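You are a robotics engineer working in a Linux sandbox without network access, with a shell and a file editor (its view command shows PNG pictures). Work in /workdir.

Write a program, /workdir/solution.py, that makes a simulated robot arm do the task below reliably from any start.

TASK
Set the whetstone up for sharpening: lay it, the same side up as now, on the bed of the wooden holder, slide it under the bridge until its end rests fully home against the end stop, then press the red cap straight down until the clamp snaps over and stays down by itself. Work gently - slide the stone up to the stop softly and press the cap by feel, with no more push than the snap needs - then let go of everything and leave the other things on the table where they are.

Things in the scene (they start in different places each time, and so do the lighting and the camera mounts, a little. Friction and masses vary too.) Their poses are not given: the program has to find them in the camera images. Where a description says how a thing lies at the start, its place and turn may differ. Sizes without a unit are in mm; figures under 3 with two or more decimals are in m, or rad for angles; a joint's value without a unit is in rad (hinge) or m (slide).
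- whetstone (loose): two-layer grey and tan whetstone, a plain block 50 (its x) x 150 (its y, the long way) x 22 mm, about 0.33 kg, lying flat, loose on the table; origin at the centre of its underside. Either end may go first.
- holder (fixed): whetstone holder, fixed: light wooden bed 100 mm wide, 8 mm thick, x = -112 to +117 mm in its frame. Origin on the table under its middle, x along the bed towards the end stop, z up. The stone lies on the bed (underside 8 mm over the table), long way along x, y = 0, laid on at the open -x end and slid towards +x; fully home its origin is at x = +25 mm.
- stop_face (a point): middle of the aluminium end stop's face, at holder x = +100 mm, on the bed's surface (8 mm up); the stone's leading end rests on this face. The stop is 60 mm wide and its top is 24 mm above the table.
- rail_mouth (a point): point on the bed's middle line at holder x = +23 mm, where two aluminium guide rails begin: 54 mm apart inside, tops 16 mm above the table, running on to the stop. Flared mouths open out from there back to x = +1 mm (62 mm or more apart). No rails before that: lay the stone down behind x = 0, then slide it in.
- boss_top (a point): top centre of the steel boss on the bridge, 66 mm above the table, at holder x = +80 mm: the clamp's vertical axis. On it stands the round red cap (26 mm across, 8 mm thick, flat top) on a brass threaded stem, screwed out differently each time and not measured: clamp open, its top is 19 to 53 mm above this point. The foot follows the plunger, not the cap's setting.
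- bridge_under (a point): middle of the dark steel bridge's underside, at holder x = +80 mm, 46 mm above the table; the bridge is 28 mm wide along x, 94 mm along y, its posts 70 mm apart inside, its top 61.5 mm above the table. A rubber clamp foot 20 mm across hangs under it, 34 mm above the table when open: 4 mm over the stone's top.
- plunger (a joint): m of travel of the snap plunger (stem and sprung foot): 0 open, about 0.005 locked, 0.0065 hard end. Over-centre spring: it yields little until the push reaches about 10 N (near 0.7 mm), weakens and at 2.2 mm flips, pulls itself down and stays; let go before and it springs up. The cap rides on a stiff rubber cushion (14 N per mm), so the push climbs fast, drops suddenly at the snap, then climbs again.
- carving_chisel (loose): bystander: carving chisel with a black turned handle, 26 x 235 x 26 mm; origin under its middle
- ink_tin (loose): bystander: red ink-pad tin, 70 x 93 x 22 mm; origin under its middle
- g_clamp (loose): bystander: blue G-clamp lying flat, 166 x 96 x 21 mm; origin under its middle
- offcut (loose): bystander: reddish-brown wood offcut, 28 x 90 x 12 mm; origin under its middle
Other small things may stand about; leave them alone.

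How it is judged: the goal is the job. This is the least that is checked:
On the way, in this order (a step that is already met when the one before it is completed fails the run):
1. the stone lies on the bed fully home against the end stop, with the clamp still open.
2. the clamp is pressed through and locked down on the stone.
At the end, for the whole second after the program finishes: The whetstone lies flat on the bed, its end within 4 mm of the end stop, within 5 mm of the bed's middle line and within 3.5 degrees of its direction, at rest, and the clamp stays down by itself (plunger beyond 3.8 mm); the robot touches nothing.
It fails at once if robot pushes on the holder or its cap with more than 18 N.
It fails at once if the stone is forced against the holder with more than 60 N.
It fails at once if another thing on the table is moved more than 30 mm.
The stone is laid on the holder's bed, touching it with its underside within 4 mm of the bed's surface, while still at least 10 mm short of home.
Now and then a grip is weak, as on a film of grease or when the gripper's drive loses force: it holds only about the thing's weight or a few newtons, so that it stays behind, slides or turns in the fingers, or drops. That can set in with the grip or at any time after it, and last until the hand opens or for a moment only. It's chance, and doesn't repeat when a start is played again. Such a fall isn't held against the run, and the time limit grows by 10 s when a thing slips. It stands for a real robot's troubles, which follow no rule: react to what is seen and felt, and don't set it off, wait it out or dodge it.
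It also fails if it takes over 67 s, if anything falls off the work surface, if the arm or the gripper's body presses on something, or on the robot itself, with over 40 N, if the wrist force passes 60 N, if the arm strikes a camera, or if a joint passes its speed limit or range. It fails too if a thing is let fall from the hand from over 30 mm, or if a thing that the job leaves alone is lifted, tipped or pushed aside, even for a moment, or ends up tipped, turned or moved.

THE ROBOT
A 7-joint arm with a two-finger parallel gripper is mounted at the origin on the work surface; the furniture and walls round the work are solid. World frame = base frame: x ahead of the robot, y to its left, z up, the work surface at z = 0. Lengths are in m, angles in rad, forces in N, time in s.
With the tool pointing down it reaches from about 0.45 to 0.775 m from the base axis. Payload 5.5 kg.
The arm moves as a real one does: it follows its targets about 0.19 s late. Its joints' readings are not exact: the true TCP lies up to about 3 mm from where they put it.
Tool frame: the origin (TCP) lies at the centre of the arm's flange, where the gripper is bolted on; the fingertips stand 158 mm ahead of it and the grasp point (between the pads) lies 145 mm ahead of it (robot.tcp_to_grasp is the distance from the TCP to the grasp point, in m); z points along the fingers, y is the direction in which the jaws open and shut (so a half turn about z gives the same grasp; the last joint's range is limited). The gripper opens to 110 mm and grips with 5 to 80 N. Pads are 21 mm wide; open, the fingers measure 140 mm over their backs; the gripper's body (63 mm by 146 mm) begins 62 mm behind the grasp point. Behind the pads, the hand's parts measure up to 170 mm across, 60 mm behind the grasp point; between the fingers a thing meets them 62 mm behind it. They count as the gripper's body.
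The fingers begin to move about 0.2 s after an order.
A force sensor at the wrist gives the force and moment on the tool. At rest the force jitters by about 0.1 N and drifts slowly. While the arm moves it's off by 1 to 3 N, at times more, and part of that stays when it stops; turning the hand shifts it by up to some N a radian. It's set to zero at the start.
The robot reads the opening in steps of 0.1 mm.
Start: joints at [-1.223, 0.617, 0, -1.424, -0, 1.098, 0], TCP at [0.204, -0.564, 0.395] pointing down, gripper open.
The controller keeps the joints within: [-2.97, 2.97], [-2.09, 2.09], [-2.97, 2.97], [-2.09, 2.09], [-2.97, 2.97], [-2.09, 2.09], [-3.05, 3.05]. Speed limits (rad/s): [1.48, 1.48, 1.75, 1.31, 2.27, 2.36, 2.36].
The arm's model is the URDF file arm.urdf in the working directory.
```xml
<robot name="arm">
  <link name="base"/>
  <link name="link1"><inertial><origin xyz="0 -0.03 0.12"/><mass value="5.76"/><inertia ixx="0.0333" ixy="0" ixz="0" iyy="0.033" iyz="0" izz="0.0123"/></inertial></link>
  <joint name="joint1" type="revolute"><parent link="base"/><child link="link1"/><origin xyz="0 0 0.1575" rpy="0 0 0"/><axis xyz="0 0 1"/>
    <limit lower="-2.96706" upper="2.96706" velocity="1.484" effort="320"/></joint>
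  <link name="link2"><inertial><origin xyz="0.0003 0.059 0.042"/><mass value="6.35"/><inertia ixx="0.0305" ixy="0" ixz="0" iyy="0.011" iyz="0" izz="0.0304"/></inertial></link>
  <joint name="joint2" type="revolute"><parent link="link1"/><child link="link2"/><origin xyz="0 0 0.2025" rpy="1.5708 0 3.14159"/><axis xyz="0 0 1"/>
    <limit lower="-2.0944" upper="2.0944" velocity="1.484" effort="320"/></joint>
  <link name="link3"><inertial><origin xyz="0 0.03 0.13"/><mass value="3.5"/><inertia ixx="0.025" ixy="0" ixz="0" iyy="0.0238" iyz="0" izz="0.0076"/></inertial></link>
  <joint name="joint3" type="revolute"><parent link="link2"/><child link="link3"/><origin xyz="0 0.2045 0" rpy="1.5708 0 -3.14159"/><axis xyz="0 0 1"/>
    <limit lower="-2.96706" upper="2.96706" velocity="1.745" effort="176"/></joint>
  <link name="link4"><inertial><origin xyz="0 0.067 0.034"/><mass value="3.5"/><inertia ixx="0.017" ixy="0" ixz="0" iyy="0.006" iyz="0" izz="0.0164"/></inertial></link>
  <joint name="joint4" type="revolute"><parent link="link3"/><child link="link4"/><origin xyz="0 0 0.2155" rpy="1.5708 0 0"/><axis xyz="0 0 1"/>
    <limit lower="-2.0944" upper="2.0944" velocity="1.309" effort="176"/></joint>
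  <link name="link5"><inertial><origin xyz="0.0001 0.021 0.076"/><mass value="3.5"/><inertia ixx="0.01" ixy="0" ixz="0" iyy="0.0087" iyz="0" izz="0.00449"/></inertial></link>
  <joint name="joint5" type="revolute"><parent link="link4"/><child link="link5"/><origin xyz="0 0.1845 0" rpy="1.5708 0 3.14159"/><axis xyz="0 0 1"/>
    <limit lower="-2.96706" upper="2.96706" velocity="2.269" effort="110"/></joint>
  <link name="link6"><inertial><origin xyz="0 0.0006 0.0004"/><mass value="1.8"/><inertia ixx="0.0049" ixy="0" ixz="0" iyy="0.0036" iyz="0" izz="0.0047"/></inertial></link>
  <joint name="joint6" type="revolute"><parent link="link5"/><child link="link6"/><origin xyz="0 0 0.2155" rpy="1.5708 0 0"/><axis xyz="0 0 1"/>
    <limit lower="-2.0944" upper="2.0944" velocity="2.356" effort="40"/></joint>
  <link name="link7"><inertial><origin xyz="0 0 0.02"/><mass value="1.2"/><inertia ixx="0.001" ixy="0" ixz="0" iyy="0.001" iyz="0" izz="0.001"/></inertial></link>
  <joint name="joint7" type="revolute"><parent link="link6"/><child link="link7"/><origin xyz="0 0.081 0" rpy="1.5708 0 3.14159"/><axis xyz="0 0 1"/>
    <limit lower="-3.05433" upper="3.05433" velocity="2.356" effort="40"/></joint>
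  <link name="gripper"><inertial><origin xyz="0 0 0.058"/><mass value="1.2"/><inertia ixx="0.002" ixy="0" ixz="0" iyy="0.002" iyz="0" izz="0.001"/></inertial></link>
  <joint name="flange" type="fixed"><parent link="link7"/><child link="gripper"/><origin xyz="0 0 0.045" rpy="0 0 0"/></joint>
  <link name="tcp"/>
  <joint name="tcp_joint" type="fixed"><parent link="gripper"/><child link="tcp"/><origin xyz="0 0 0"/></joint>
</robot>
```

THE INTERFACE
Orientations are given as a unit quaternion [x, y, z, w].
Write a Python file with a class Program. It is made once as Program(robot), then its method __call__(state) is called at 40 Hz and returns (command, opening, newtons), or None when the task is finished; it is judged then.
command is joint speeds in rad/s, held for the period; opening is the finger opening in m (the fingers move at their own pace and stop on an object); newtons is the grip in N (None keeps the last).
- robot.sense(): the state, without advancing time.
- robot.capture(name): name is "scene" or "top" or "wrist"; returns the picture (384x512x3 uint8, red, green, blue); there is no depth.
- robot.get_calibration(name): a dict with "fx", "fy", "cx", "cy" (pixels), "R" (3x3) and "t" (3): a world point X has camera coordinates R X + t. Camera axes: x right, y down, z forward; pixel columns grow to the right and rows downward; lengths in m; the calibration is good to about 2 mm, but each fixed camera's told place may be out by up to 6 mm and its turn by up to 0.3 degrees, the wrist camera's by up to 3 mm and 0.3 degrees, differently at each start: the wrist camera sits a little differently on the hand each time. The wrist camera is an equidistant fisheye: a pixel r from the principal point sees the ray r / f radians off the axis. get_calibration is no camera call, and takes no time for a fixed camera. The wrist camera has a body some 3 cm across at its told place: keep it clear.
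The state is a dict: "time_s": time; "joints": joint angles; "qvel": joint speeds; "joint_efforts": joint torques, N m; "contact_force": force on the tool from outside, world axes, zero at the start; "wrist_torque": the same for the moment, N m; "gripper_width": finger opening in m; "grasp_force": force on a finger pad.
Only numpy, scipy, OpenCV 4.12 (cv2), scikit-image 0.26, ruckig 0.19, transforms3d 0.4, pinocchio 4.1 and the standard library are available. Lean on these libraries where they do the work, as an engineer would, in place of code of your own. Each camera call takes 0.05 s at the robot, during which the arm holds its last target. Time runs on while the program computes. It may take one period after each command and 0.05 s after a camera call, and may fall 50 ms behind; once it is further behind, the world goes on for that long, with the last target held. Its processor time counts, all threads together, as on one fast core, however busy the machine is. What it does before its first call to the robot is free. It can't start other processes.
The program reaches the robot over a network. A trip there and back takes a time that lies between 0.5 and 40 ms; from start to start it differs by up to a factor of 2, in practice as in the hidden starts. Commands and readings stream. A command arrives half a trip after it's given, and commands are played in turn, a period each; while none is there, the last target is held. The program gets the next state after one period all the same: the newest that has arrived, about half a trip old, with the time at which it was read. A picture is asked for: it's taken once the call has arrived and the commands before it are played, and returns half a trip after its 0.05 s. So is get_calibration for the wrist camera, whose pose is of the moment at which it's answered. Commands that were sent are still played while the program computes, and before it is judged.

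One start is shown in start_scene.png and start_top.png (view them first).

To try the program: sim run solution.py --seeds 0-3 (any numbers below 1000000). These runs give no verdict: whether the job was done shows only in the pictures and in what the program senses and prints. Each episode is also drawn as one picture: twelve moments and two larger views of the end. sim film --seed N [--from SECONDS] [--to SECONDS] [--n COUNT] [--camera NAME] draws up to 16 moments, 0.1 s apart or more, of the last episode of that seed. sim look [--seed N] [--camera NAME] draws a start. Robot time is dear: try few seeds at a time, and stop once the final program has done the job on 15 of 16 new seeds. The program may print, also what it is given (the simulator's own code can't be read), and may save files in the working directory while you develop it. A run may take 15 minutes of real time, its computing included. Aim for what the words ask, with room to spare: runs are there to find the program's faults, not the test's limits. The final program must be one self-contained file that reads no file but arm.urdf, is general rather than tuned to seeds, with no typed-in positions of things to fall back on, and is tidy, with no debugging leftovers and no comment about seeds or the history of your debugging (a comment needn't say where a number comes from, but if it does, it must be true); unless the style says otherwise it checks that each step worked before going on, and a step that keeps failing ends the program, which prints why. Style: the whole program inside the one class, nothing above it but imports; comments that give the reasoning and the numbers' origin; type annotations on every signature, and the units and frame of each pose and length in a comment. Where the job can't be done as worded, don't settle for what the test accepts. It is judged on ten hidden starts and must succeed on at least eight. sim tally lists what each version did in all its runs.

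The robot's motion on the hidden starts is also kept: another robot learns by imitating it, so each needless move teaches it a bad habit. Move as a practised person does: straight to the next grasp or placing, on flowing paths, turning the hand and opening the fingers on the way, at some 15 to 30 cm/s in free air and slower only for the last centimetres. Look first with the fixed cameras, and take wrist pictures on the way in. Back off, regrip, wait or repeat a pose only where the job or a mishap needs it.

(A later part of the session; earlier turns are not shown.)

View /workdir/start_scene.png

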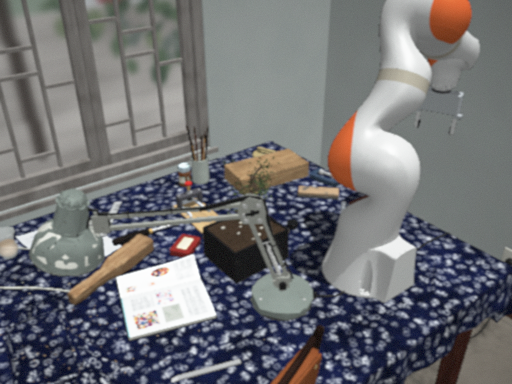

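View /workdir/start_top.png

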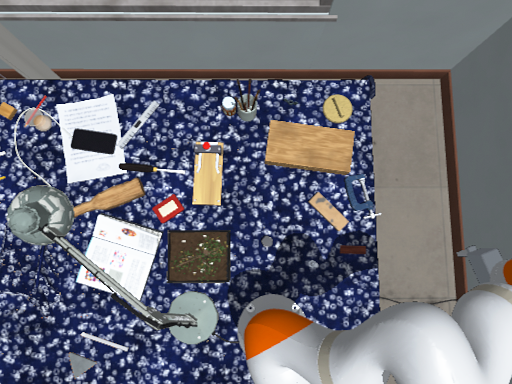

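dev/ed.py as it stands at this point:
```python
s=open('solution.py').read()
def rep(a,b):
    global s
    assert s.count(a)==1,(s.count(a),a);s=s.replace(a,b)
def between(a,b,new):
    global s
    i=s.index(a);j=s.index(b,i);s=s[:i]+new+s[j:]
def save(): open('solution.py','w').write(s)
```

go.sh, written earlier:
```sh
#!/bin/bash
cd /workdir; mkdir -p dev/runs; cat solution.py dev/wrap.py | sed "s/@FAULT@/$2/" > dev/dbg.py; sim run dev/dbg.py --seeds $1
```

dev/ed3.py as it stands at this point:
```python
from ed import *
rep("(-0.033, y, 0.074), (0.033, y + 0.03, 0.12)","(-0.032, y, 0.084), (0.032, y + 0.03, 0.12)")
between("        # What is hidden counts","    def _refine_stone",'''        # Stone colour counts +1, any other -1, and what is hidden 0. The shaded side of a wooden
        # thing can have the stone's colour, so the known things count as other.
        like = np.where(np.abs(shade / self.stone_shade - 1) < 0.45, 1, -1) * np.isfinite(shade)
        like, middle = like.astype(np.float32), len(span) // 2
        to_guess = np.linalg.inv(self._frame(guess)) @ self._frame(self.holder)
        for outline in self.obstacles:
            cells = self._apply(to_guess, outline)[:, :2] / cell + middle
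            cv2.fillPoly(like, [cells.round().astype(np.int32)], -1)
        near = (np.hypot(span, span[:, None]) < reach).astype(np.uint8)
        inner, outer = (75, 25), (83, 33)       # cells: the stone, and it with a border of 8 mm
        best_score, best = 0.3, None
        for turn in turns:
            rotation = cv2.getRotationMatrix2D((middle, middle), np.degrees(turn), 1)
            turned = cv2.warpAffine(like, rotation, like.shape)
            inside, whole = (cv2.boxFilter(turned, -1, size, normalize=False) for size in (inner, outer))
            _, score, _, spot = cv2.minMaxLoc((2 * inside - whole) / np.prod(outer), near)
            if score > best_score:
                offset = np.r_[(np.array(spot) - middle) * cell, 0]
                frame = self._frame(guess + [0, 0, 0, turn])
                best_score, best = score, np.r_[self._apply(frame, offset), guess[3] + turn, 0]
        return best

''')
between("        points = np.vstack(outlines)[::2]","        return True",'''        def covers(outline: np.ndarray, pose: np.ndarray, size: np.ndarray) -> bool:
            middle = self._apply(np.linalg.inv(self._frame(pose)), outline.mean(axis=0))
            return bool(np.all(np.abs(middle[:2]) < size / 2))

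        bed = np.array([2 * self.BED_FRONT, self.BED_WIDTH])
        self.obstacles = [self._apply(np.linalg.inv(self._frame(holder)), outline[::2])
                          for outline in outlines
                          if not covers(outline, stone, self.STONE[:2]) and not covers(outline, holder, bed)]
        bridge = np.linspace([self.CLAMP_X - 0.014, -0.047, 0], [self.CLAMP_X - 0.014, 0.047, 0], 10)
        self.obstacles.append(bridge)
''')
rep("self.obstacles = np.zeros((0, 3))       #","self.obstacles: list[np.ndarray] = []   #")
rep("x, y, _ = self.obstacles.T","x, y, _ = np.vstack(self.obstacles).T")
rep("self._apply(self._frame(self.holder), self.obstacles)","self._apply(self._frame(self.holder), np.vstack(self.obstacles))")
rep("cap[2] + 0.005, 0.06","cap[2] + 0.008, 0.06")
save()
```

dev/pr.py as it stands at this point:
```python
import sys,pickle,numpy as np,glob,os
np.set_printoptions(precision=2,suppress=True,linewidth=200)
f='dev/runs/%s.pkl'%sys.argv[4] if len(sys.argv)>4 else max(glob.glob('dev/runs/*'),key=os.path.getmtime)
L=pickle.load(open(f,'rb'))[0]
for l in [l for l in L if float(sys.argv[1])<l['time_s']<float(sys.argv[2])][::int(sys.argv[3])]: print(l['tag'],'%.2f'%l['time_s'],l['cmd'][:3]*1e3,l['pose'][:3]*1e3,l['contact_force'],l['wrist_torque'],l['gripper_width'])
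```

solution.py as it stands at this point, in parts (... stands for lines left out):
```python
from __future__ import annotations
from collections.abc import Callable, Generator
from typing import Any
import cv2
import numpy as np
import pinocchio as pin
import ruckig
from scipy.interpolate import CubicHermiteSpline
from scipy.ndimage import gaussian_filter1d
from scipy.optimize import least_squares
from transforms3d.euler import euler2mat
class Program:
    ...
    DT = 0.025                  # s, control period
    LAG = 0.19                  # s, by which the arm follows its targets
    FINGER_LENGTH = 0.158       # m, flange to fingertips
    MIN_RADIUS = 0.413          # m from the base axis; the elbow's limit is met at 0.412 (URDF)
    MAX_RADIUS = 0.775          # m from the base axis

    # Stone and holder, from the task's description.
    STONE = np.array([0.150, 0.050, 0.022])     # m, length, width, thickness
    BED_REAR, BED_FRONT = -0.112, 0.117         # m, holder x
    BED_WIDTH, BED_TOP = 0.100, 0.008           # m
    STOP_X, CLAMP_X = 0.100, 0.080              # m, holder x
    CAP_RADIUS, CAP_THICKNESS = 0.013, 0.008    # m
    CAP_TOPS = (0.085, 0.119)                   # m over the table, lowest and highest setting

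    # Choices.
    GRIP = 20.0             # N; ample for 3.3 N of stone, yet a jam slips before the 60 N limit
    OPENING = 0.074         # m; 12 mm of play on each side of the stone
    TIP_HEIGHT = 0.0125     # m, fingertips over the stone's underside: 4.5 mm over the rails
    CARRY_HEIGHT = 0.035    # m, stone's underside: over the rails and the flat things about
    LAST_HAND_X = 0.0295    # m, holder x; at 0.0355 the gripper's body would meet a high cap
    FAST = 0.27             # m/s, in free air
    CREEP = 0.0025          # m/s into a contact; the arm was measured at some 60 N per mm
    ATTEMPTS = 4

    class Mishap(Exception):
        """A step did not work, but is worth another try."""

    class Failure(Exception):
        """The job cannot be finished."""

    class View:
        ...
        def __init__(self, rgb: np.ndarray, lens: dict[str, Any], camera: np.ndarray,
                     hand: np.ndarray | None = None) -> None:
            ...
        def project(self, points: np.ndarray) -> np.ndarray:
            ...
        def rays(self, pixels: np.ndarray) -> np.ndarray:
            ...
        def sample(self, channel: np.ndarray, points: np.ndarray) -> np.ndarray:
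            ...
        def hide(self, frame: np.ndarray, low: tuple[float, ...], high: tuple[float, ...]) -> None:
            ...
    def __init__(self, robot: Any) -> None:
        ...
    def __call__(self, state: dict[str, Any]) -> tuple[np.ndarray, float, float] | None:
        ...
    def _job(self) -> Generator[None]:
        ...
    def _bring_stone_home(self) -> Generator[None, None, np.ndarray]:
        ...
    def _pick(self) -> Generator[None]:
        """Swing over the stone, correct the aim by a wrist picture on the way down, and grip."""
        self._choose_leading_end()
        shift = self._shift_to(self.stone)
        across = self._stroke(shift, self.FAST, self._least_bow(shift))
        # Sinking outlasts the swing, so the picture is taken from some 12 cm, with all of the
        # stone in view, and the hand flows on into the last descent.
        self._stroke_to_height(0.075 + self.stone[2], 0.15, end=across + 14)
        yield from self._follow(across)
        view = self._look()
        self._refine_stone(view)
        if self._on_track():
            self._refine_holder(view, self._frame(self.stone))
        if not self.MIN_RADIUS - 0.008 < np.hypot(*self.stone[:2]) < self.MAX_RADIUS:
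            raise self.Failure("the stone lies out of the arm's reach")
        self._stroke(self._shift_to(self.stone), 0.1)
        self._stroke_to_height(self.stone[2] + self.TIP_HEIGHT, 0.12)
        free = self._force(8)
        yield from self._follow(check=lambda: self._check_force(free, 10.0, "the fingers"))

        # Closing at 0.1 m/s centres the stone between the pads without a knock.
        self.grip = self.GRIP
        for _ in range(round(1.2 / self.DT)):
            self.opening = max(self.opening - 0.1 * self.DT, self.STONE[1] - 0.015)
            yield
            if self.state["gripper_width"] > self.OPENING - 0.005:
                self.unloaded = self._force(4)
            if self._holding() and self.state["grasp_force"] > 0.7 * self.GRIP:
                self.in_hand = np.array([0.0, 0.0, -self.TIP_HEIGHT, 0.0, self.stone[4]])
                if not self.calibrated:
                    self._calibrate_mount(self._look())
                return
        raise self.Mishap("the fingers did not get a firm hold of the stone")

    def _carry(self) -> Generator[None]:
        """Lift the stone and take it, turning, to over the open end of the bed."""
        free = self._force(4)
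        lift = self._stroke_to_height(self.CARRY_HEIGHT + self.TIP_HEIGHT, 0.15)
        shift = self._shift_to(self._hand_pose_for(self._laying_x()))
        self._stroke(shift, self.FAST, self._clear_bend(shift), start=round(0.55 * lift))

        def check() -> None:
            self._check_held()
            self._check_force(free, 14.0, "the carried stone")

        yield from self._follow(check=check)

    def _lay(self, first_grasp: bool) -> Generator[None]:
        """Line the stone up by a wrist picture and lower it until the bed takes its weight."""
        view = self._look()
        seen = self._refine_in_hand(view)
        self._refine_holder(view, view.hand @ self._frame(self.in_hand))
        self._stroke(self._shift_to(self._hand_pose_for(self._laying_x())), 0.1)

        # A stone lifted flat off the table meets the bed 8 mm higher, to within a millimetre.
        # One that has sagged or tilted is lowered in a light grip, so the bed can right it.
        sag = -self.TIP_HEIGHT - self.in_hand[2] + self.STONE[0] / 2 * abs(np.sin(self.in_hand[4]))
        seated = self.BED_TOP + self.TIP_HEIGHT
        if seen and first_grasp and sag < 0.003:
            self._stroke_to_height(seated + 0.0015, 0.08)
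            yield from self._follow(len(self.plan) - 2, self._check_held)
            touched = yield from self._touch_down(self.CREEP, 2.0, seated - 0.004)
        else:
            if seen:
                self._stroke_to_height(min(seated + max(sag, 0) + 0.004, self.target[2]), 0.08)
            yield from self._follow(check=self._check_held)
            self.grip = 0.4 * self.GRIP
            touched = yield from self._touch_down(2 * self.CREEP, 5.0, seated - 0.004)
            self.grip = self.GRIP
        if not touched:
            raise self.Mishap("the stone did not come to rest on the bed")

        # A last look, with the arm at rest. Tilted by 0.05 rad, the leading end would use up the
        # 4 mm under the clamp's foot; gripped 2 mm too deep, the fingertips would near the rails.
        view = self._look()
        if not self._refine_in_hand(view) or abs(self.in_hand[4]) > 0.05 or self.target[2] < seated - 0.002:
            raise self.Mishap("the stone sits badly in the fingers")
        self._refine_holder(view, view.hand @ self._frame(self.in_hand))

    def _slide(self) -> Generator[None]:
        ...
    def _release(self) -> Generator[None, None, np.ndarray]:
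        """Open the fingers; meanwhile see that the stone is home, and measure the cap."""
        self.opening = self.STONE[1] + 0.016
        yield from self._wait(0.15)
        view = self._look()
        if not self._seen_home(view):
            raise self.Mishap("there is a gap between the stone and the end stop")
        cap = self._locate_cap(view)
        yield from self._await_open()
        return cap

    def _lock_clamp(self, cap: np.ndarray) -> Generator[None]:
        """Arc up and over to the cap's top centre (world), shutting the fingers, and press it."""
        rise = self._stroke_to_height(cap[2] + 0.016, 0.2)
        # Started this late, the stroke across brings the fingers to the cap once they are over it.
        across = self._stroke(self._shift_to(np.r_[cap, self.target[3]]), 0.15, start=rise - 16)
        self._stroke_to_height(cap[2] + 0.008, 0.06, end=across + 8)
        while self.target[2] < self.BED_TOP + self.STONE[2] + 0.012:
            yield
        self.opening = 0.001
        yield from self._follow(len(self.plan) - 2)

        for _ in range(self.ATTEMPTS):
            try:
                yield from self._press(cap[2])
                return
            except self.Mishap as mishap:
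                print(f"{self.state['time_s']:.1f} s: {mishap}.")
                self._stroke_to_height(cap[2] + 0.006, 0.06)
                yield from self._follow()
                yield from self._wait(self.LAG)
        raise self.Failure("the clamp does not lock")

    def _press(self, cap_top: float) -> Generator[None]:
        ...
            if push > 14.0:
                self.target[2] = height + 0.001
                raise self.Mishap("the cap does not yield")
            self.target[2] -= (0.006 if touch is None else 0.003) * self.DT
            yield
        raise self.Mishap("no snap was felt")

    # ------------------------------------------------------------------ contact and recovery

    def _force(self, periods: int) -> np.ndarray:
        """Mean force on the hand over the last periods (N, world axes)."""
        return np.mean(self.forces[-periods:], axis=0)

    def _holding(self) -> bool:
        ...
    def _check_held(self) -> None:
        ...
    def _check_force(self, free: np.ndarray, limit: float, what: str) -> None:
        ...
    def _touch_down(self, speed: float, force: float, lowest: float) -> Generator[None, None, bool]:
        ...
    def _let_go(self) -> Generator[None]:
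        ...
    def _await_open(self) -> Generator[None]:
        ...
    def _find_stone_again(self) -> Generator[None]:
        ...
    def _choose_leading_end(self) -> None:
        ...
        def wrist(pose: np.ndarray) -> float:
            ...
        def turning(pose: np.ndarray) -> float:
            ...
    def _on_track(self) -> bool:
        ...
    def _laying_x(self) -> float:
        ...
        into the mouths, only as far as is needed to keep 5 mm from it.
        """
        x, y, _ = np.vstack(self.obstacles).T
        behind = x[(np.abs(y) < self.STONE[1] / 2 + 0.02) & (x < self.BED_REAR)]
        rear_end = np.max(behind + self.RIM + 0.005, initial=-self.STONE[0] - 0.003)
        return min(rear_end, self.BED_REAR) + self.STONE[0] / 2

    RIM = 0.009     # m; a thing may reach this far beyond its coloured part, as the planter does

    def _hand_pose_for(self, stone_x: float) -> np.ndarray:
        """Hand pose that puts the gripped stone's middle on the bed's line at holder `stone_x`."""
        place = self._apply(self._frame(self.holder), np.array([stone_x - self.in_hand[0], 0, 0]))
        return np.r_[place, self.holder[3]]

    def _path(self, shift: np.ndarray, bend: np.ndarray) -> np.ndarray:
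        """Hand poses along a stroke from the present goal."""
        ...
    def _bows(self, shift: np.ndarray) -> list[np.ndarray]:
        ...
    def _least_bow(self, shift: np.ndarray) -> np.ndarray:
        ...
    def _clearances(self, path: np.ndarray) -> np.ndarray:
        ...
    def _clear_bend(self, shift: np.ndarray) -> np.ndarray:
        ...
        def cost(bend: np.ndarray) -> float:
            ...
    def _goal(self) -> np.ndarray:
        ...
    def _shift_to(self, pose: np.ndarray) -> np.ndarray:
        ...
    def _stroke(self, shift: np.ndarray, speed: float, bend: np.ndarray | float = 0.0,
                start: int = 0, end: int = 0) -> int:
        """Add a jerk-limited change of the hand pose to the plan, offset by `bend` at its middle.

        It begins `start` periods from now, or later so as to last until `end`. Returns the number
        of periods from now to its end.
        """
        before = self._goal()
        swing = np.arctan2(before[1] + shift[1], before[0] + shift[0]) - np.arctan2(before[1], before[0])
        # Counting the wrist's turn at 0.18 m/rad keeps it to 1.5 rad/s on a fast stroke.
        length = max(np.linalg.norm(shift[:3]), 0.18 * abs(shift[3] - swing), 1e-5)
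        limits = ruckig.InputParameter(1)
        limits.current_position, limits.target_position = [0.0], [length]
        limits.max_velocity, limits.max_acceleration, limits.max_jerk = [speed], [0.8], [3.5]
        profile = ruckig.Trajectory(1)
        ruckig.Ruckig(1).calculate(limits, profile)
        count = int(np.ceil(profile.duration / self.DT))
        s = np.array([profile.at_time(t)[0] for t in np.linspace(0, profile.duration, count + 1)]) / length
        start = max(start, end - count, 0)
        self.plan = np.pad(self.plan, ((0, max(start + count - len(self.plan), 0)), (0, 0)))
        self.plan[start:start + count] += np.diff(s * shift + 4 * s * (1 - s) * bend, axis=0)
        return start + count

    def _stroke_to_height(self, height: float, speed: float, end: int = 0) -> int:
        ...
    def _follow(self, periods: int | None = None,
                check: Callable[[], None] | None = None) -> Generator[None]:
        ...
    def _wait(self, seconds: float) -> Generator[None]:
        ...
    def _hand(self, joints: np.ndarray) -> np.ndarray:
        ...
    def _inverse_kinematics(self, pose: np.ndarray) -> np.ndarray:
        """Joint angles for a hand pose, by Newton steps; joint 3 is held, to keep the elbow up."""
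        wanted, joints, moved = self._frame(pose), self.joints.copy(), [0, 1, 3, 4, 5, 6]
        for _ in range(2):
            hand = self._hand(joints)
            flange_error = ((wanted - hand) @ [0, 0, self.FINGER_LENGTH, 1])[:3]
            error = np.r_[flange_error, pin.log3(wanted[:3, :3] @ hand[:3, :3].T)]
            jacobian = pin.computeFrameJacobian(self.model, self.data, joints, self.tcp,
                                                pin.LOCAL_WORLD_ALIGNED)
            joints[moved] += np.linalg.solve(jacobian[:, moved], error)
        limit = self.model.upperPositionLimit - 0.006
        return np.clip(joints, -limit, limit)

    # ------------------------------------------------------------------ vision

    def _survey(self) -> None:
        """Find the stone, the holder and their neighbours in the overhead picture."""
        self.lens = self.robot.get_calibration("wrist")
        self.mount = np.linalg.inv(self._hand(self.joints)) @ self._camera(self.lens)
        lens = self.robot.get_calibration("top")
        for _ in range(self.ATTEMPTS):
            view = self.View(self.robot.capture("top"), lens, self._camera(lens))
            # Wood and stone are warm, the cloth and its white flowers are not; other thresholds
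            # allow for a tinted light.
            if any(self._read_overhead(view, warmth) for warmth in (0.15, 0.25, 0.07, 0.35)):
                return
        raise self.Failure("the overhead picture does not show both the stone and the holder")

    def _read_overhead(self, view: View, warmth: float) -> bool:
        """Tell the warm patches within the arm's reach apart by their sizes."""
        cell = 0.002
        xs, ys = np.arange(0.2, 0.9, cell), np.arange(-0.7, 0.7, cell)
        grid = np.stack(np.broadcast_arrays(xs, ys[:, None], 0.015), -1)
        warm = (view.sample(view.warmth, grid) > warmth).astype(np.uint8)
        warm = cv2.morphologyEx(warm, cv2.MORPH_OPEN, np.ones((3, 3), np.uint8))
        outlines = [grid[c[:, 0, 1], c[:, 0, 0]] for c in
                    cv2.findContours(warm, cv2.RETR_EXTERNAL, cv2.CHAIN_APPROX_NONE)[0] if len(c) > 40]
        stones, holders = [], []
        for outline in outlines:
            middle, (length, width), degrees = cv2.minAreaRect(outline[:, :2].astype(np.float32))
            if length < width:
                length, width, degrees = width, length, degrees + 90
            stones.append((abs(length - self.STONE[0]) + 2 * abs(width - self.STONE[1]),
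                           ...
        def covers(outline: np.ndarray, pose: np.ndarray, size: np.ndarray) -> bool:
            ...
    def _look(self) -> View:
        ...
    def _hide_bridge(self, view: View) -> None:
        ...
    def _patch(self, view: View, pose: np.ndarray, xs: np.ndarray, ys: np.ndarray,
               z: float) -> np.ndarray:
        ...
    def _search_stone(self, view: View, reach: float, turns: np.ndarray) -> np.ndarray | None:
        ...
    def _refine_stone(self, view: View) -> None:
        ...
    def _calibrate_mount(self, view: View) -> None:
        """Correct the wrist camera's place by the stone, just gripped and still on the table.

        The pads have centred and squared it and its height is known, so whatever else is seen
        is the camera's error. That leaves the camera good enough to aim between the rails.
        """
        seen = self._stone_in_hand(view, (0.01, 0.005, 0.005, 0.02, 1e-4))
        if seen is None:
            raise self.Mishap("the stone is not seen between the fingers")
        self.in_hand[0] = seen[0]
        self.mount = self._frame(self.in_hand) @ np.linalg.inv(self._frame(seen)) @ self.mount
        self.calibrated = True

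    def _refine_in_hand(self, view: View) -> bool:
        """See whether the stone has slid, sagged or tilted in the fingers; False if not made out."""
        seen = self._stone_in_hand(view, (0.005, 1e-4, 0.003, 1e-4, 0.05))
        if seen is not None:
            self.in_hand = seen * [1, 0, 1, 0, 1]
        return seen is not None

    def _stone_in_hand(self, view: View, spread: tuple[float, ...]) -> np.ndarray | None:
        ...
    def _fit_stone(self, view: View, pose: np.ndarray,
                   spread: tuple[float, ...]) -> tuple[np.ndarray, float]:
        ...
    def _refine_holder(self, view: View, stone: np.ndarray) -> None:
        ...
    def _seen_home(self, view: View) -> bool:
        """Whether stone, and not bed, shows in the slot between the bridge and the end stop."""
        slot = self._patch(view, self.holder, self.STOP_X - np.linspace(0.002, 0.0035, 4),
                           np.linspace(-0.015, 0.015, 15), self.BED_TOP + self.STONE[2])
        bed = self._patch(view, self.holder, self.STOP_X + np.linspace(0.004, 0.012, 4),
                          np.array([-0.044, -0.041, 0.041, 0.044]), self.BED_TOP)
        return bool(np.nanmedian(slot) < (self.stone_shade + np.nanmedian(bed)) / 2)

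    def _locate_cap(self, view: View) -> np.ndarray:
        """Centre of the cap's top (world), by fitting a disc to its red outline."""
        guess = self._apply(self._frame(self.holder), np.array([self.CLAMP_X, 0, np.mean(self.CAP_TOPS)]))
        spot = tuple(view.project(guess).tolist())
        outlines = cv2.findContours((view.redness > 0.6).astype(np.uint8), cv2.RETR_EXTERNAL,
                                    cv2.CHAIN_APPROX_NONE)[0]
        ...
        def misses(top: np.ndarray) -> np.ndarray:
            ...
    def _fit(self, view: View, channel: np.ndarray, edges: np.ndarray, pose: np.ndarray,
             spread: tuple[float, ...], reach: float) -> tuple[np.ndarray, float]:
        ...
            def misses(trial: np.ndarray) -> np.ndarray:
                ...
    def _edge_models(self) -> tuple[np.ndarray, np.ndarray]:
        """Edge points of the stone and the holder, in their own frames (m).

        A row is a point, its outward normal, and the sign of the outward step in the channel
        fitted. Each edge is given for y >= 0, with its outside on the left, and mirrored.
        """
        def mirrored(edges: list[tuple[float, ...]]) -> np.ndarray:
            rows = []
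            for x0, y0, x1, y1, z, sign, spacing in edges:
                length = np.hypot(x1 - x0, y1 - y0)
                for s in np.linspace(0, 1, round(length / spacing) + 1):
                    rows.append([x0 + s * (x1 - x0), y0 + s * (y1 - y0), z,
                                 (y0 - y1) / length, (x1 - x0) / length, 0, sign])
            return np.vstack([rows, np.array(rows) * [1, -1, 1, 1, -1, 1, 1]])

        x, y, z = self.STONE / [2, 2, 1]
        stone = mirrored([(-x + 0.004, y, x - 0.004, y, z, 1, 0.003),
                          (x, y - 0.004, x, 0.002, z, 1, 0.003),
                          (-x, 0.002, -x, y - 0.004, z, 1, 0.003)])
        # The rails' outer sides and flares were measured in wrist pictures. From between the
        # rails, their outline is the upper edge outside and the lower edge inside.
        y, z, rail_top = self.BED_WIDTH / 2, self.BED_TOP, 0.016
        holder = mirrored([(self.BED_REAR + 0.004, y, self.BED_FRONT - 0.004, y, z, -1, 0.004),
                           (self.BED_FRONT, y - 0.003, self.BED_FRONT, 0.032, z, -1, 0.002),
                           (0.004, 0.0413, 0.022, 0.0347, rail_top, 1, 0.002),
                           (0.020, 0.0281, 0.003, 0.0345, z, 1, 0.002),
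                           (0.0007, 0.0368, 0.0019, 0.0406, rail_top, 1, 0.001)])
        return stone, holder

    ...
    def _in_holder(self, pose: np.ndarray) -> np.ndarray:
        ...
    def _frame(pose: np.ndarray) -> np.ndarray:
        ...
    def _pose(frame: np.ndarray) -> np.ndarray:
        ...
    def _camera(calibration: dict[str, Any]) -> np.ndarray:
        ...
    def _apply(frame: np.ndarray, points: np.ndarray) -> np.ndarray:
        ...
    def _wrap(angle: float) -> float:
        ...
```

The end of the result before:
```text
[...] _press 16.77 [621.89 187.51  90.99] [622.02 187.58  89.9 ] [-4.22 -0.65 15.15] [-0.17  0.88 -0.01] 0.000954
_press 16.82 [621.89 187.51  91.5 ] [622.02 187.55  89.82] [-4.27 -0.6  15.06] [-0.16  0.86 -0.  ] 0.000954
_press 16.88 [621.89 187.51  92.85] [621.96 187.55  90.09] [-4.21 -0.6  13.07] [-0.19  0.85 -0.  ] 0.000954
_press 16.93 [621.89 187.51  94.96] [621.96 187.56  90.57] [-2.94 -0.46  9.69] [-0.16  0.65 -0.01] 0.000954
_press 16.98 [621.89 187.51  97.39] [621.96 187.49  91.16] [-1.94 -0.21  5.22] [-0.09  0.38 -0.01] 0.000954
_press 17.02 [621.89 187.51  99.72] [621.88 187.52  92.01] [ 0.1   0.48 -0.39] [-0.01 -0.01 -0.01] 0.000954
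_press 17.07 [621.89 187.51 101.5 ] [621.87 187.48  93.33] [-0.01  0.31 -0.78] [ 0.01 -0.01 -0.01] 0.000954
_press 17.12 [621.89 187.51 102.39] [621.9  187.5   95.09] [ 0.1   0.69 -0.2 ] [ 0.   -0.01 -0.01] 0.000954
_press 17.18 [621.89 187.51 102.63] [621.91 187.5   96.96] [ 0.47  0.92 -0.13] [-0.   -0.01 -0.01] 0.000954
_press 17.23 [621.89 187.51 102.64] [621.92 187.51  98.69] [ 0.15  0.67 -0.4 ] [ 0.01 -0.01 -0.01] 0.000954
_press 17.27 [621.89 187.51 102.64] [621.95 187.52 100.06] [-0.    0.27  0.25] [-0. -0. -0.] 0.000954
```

```bash
cd /workdir; cat > dev/ed4.py <<'E'
from ed import *
rep("cap[2] + 0.008, 0.06","cap[2] + 0.005, 0.06")
between("        for _ in range(self.ATTEMPTS):\n            try:\n                yield from self._press","    # ------------------------------------------------------------------ contact",'''        for _ in range(2):
            try:
                yield from self._press(cap[2])
                return
            except self.Mishap as mishap:
                print(f"{self.state['time_s']:.1f} s: {mishap}.")
                self._stroke_to_height(cap[2] + 0.005, 0.06)
                yield from self._follow()
                yield from self._wait(self.LAG)
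        raise self.Failure("the clamp does not lock")

    def _press(self, cap_top: float) -> Generator[None]:
        """Push straight down until the cap runs away from the fingers (`cap_top`: world z)."""
        start = len(self.forces)
        touch, peak = None, 0.0     # world z of the fingertips at the first touch; greatest push
        while self.target[2] > cap_top - 0.010:
            height = self._hand(self.state["joints"])[2, 3]
            if touch is None:
                free = np.median(self.forces[start - 6:], axis=0)[2]
            push = self._force(2)[2] - free
            peak = max(peak, push)
            if touch is None and push > 1.5:
                touch = height
            # The snap's force varies, so it is known by its course: the push rises and falls away.
            # An open plunger would follow the fingers with its spring's force, so no push with the
            # fingers past the 2.2 mm flip means that it is down by itself.
            if touch is not None and push < 0.8:
                if peak < 2.5:
                    touch, peak = None, 0.0     # only the sensor's jitter
                elif touch - height > 0.0022:
                    return
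            # The snap needs up to about 10 N, and the holder may be pushed with 18 N.
            if push > 13.5:
                self.target[2] = height + 0.001
                raise self.Mishap("the cap does not yield")
            self.target[2] -= (0.005 if touch is None else 0.003) * self.DT
            yield
        raise self.Mishap("no snap was felt")

''')
rep('''        self._stroke(shift, self.FAST, self._clear_bend(shift), start=round(0.55 * lift))
''','''        across = self._stroke(shift, self.FAST, self._clear_bend(shift), start=round(0.55 * lift))
        # It sinks to 8 mm over the rails as it arrives, while the arm catches up for a picture.
        self._stroke_to_height(self.RAIL_TOP + 0.008 + self.TIP_HEIGHT, 0.08, end=across + 11)
''')
rep('''14.0, "the carried stone")

        yield from self._follow(check=check)''','''14.0, "the carried stone")

        yield from self._follow(across + 5, check)''')
rep("CARRY_HEIGHT = 0.035 ","CARRY_HEIGHT = 0.040 ")
rep('''    STOP_X, CLAMP_X''','''    RAIL_TOP = 0.016                            # m over the table
    STOP_X, CLAMP_X''')
rep("self.BED_TOP, 0.016\n","self.BED_TOP, self.RAIL_TOP\n")
rep("min(seated + max(sag, 0) + 0.004, self.target[2])","min(seated + max(sag, 0) + 0.004, self._goal()[2])")
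rep('''near the rails.
        view''','''near the rails.
        yield from self._wait(0.1)
        view''')
rep('''        if seen is not None:
            self.in_hand = seen * [1, 0, 1, 0, 1]
        return seen is not None
''','''        if seen is None:
            return False
        # Against the bed the stone's edges show up to 1 mm further out than against the cloth.
        slid = abs(seen[0] - self.in_hand[0]) > 0.0015
        self.in_hand = np.array([seen[0] if slid else self.in_hand[0], 0.0, seen[2], 0.0, seen[4]])
        return True
''')
rep('''    RIM = 0.009     # m; a thing may reach this far beyond its coloured part, as the planter does

''','')
rep('''    ATTEMPTS = 4
''','''    RIM = 0.009             # m; a thing may reach this far beyond its warm-coloured part
    ATTEMPTS = 4
''')
rep("0.18 m/rad keeps it to 1.5 rad/s on a fast stroke","0.2 m/rad keeps it near 1.4 rad/s on a fast stroke");rep("0.18 * abs(shift[3]","0.2 * abs(shift[3]")
save()
E
python dev/ed4.py
cat > dev/sum.py <<'E'
import sys;sys.path.insert(0,'.')
import pickle,numpy as np,glob,os
from solution import Program
np.set_printoptions(precision=1,suppress=True,linewidth=220)
for f in sorted(glob.glob('dev/runs/*'),key=os.path.getmtime)[-int(sys.argv[1]):]:
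    L,P,E,lens,H=pickle.load(open(f,'rb'));p=Program(None);p.holder=H
    t=np.array([l['time_s'] for l in L]);F=np.array([l['contact_force'] for l in L]);tag=np.array([l['tag'] for l in L]);h=np.array([p._in_holder(l['pose']) for l in L])*1e3
    hs=[e for e in E if e[0]=='_refine_holder'];ih=[e for e in E if e[0]=='_refine_in_hand'];cap=[e for e in E if e[0]=='_locate_cap']
    o=f[9:-4]+' T%.1f'%t[-1]+' minsup %.2f'%min(e[2][1] for e in E if e[0]=='_fit')+' shade %.2f'%[e for e in E if len(e)>2][-1][6]
    try:
        o+=' mount%s pic3-4%s'%(hs[-1][5]*1e3,p._in_holder(hs[0][3])[[0,1,3]]*1e3)+' inhand%s'%(ih[-1][4][[0,2,4]]*1e3)
        s=np.flatnonzero(tag=='_slide');r=np.flatnonzero(tag=='_release');k=np.flatnonzero(tag=='_press');td=np.flatnonzero(tag=='_touch_down')
        o+='\n      lead %.0f lay z %.1f Fz %.1f | slide Fz %.1f..%.1f Fxy %.1f y %.1f home %.1f F %.1f'%(h[s[0],0]+75,h[s[0],2],F[td[0]:s[8],2].max(),F[s[8:-8],2].min(),F[s[8:-8],2].max(),np.hypot(*F[s[8:-8],:2].T).max(),h[s[-1],1],h[r[3],0]+ih[-1][4][0]*1e3,np.linalg.norm(F[r],axis=1).max())
        c=k[np.argmax(F[k,2]-np.median(F[k[:15],2])>1.2)];o+=' | cap%s touch %.1f peak %.1f depth %.1f'%(p._in_holder(np.r_[cap[-1][2],0])[:3]*1e3,h[c,2],F[k,2].max()-np.median(F[k[:15],2]),h[c,2]-h[k,2].min())
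    except Exception as e: o+=repr(e)
    print(o)
E
dev/go.sh 2-5; python dev/sum.py 4
```

```text
seed 2: ran (21.22 s, 0.05 s of it while the program computed)
  peaks (forces smoothed over 0.04 s; joint_speed as a share of its limit): {'wrist_N': 17.92, 'joint_speed': 0.5}
  printed:
    5.0 s: the stone slipped out of the fingers.
    Done: the stone is home and the clamp is locked.
    log 0.5742_0.1968
seed 3: ran (24.96 s)
  peaks (forces smoothed over 0.04 s; joint_speed as a share of its limit): {'wrist_N': 34.66, 'joint_speed': 0.42}
  printed:
    11.1 s: there is a gap between the stone and the end stop.
    14.8 s: the stone jammed on its way in.
    18.5 s: the stone jammed on its way in.
    22.2 s: the stone jammed on its way in.
    Giving up: the stone is not home after 4 tries.
    log 0.5307_0.1498
seed 4: ran (16.57 s)
  peaks (forces smoothed over 0.04 s; joint_speed as a share of its limit): {'wrist_N': 11.43, 'joint_speed': 0.54}
  printed:
    Done: the stone is home and the clamp is locked.
    log 0.4728_0.1401
seed 5: ran (16.56 s)
  peaks (forces smoothed over 0.04 s; joint_speed as a share of its limit): {'wrist_N': 7.76, 'joint_speed': 0.46}
  printed:
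    Done: the stone is home and the clamp is locked.
    log 0.5646_0.2111
seed 2 drawn, picture: /workdir/pics/film_8_2.png
seed 3 drawn, picture: /workdir/pics/film_8_3.png
seed 4 drawn, picture: /workdir/pics/film_8_4.png
seed 5 drawn, picture: /workdir/pics/film_8_5.png
4 run
0.4728_0.1401 T15.3 minsup 0.90 shade 0.13 mount[ 79.6  10.1 143.1] pic3-4[0.1 0.1 0.2] inhand[  0.4 -11.1  -4. ]
      lead 22 lay z 20.5 Fz 13.0 | slide Fz -1.7..2.6 Fxy 2.7 y -0.0 home 25.6 F 8.5 | cap[ 79.8  -0.1 108. ] touch 107.7 peak 4.9 depth 2.7
0.5646_0.2111 T15.2 minsup 0.91 shade 0.16 mount[ 79.6  11.2 141.8] pic3-4[-0.   0.   0.7] inhand[ 0.7 -8.8 14.7]
      lead -4 lay z 20.8 Fz 8.2 | slide Fz -1.4..2.4 Fxy 2.2 y -0.0 home 25.3 F 8.4 | cap[78.9  0.4 86.6] touch 88.2 peak 4.9 depth 2.7
0.5742_0.1968 T19.9 minsup 0.90 shade 0.15 mount[ 79.6  10.9 141.2] pic3-4[-0.   0.1  0.8] inhand[ 1.5 -8.9 13.9]
      lead -5 lay z 20.6 Fz 20.3 | slide Fz -0.4..3.1 Fxy 2.1 y -0.1 home 25.7 F 8.9 | cap[78.9  0.7 96. ] touch 96.4 peak 4.9 depth 2.7
0.5307_0.1498 T23.6 minsup 0.73 shade 0.13 mount[ 79.6  10.4 139.2] pic3-4[ 0.4 -0.6  1.1] inhand[ 0.3 -9.8 12. ]
      lead -3 lay z 20.6 Fz 9.8 | slide Fz -1.6..14.0 Fxy 15.8 y -0.0 home 25.7 F 8.4ValueError('attempt to get argmax of an empty sequence')
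numpy/_core/fromnumeric.py:3860: RuntimeWarning: Mean of empty slice.
  return _methods._mean(a, axis=axis, dtype=dtype,
numpy/_core/_methods.py:144: RuntimeWarning: invalid value encountered in scalar divide
  ret = ret.dtype.type(ret / rcount)
```

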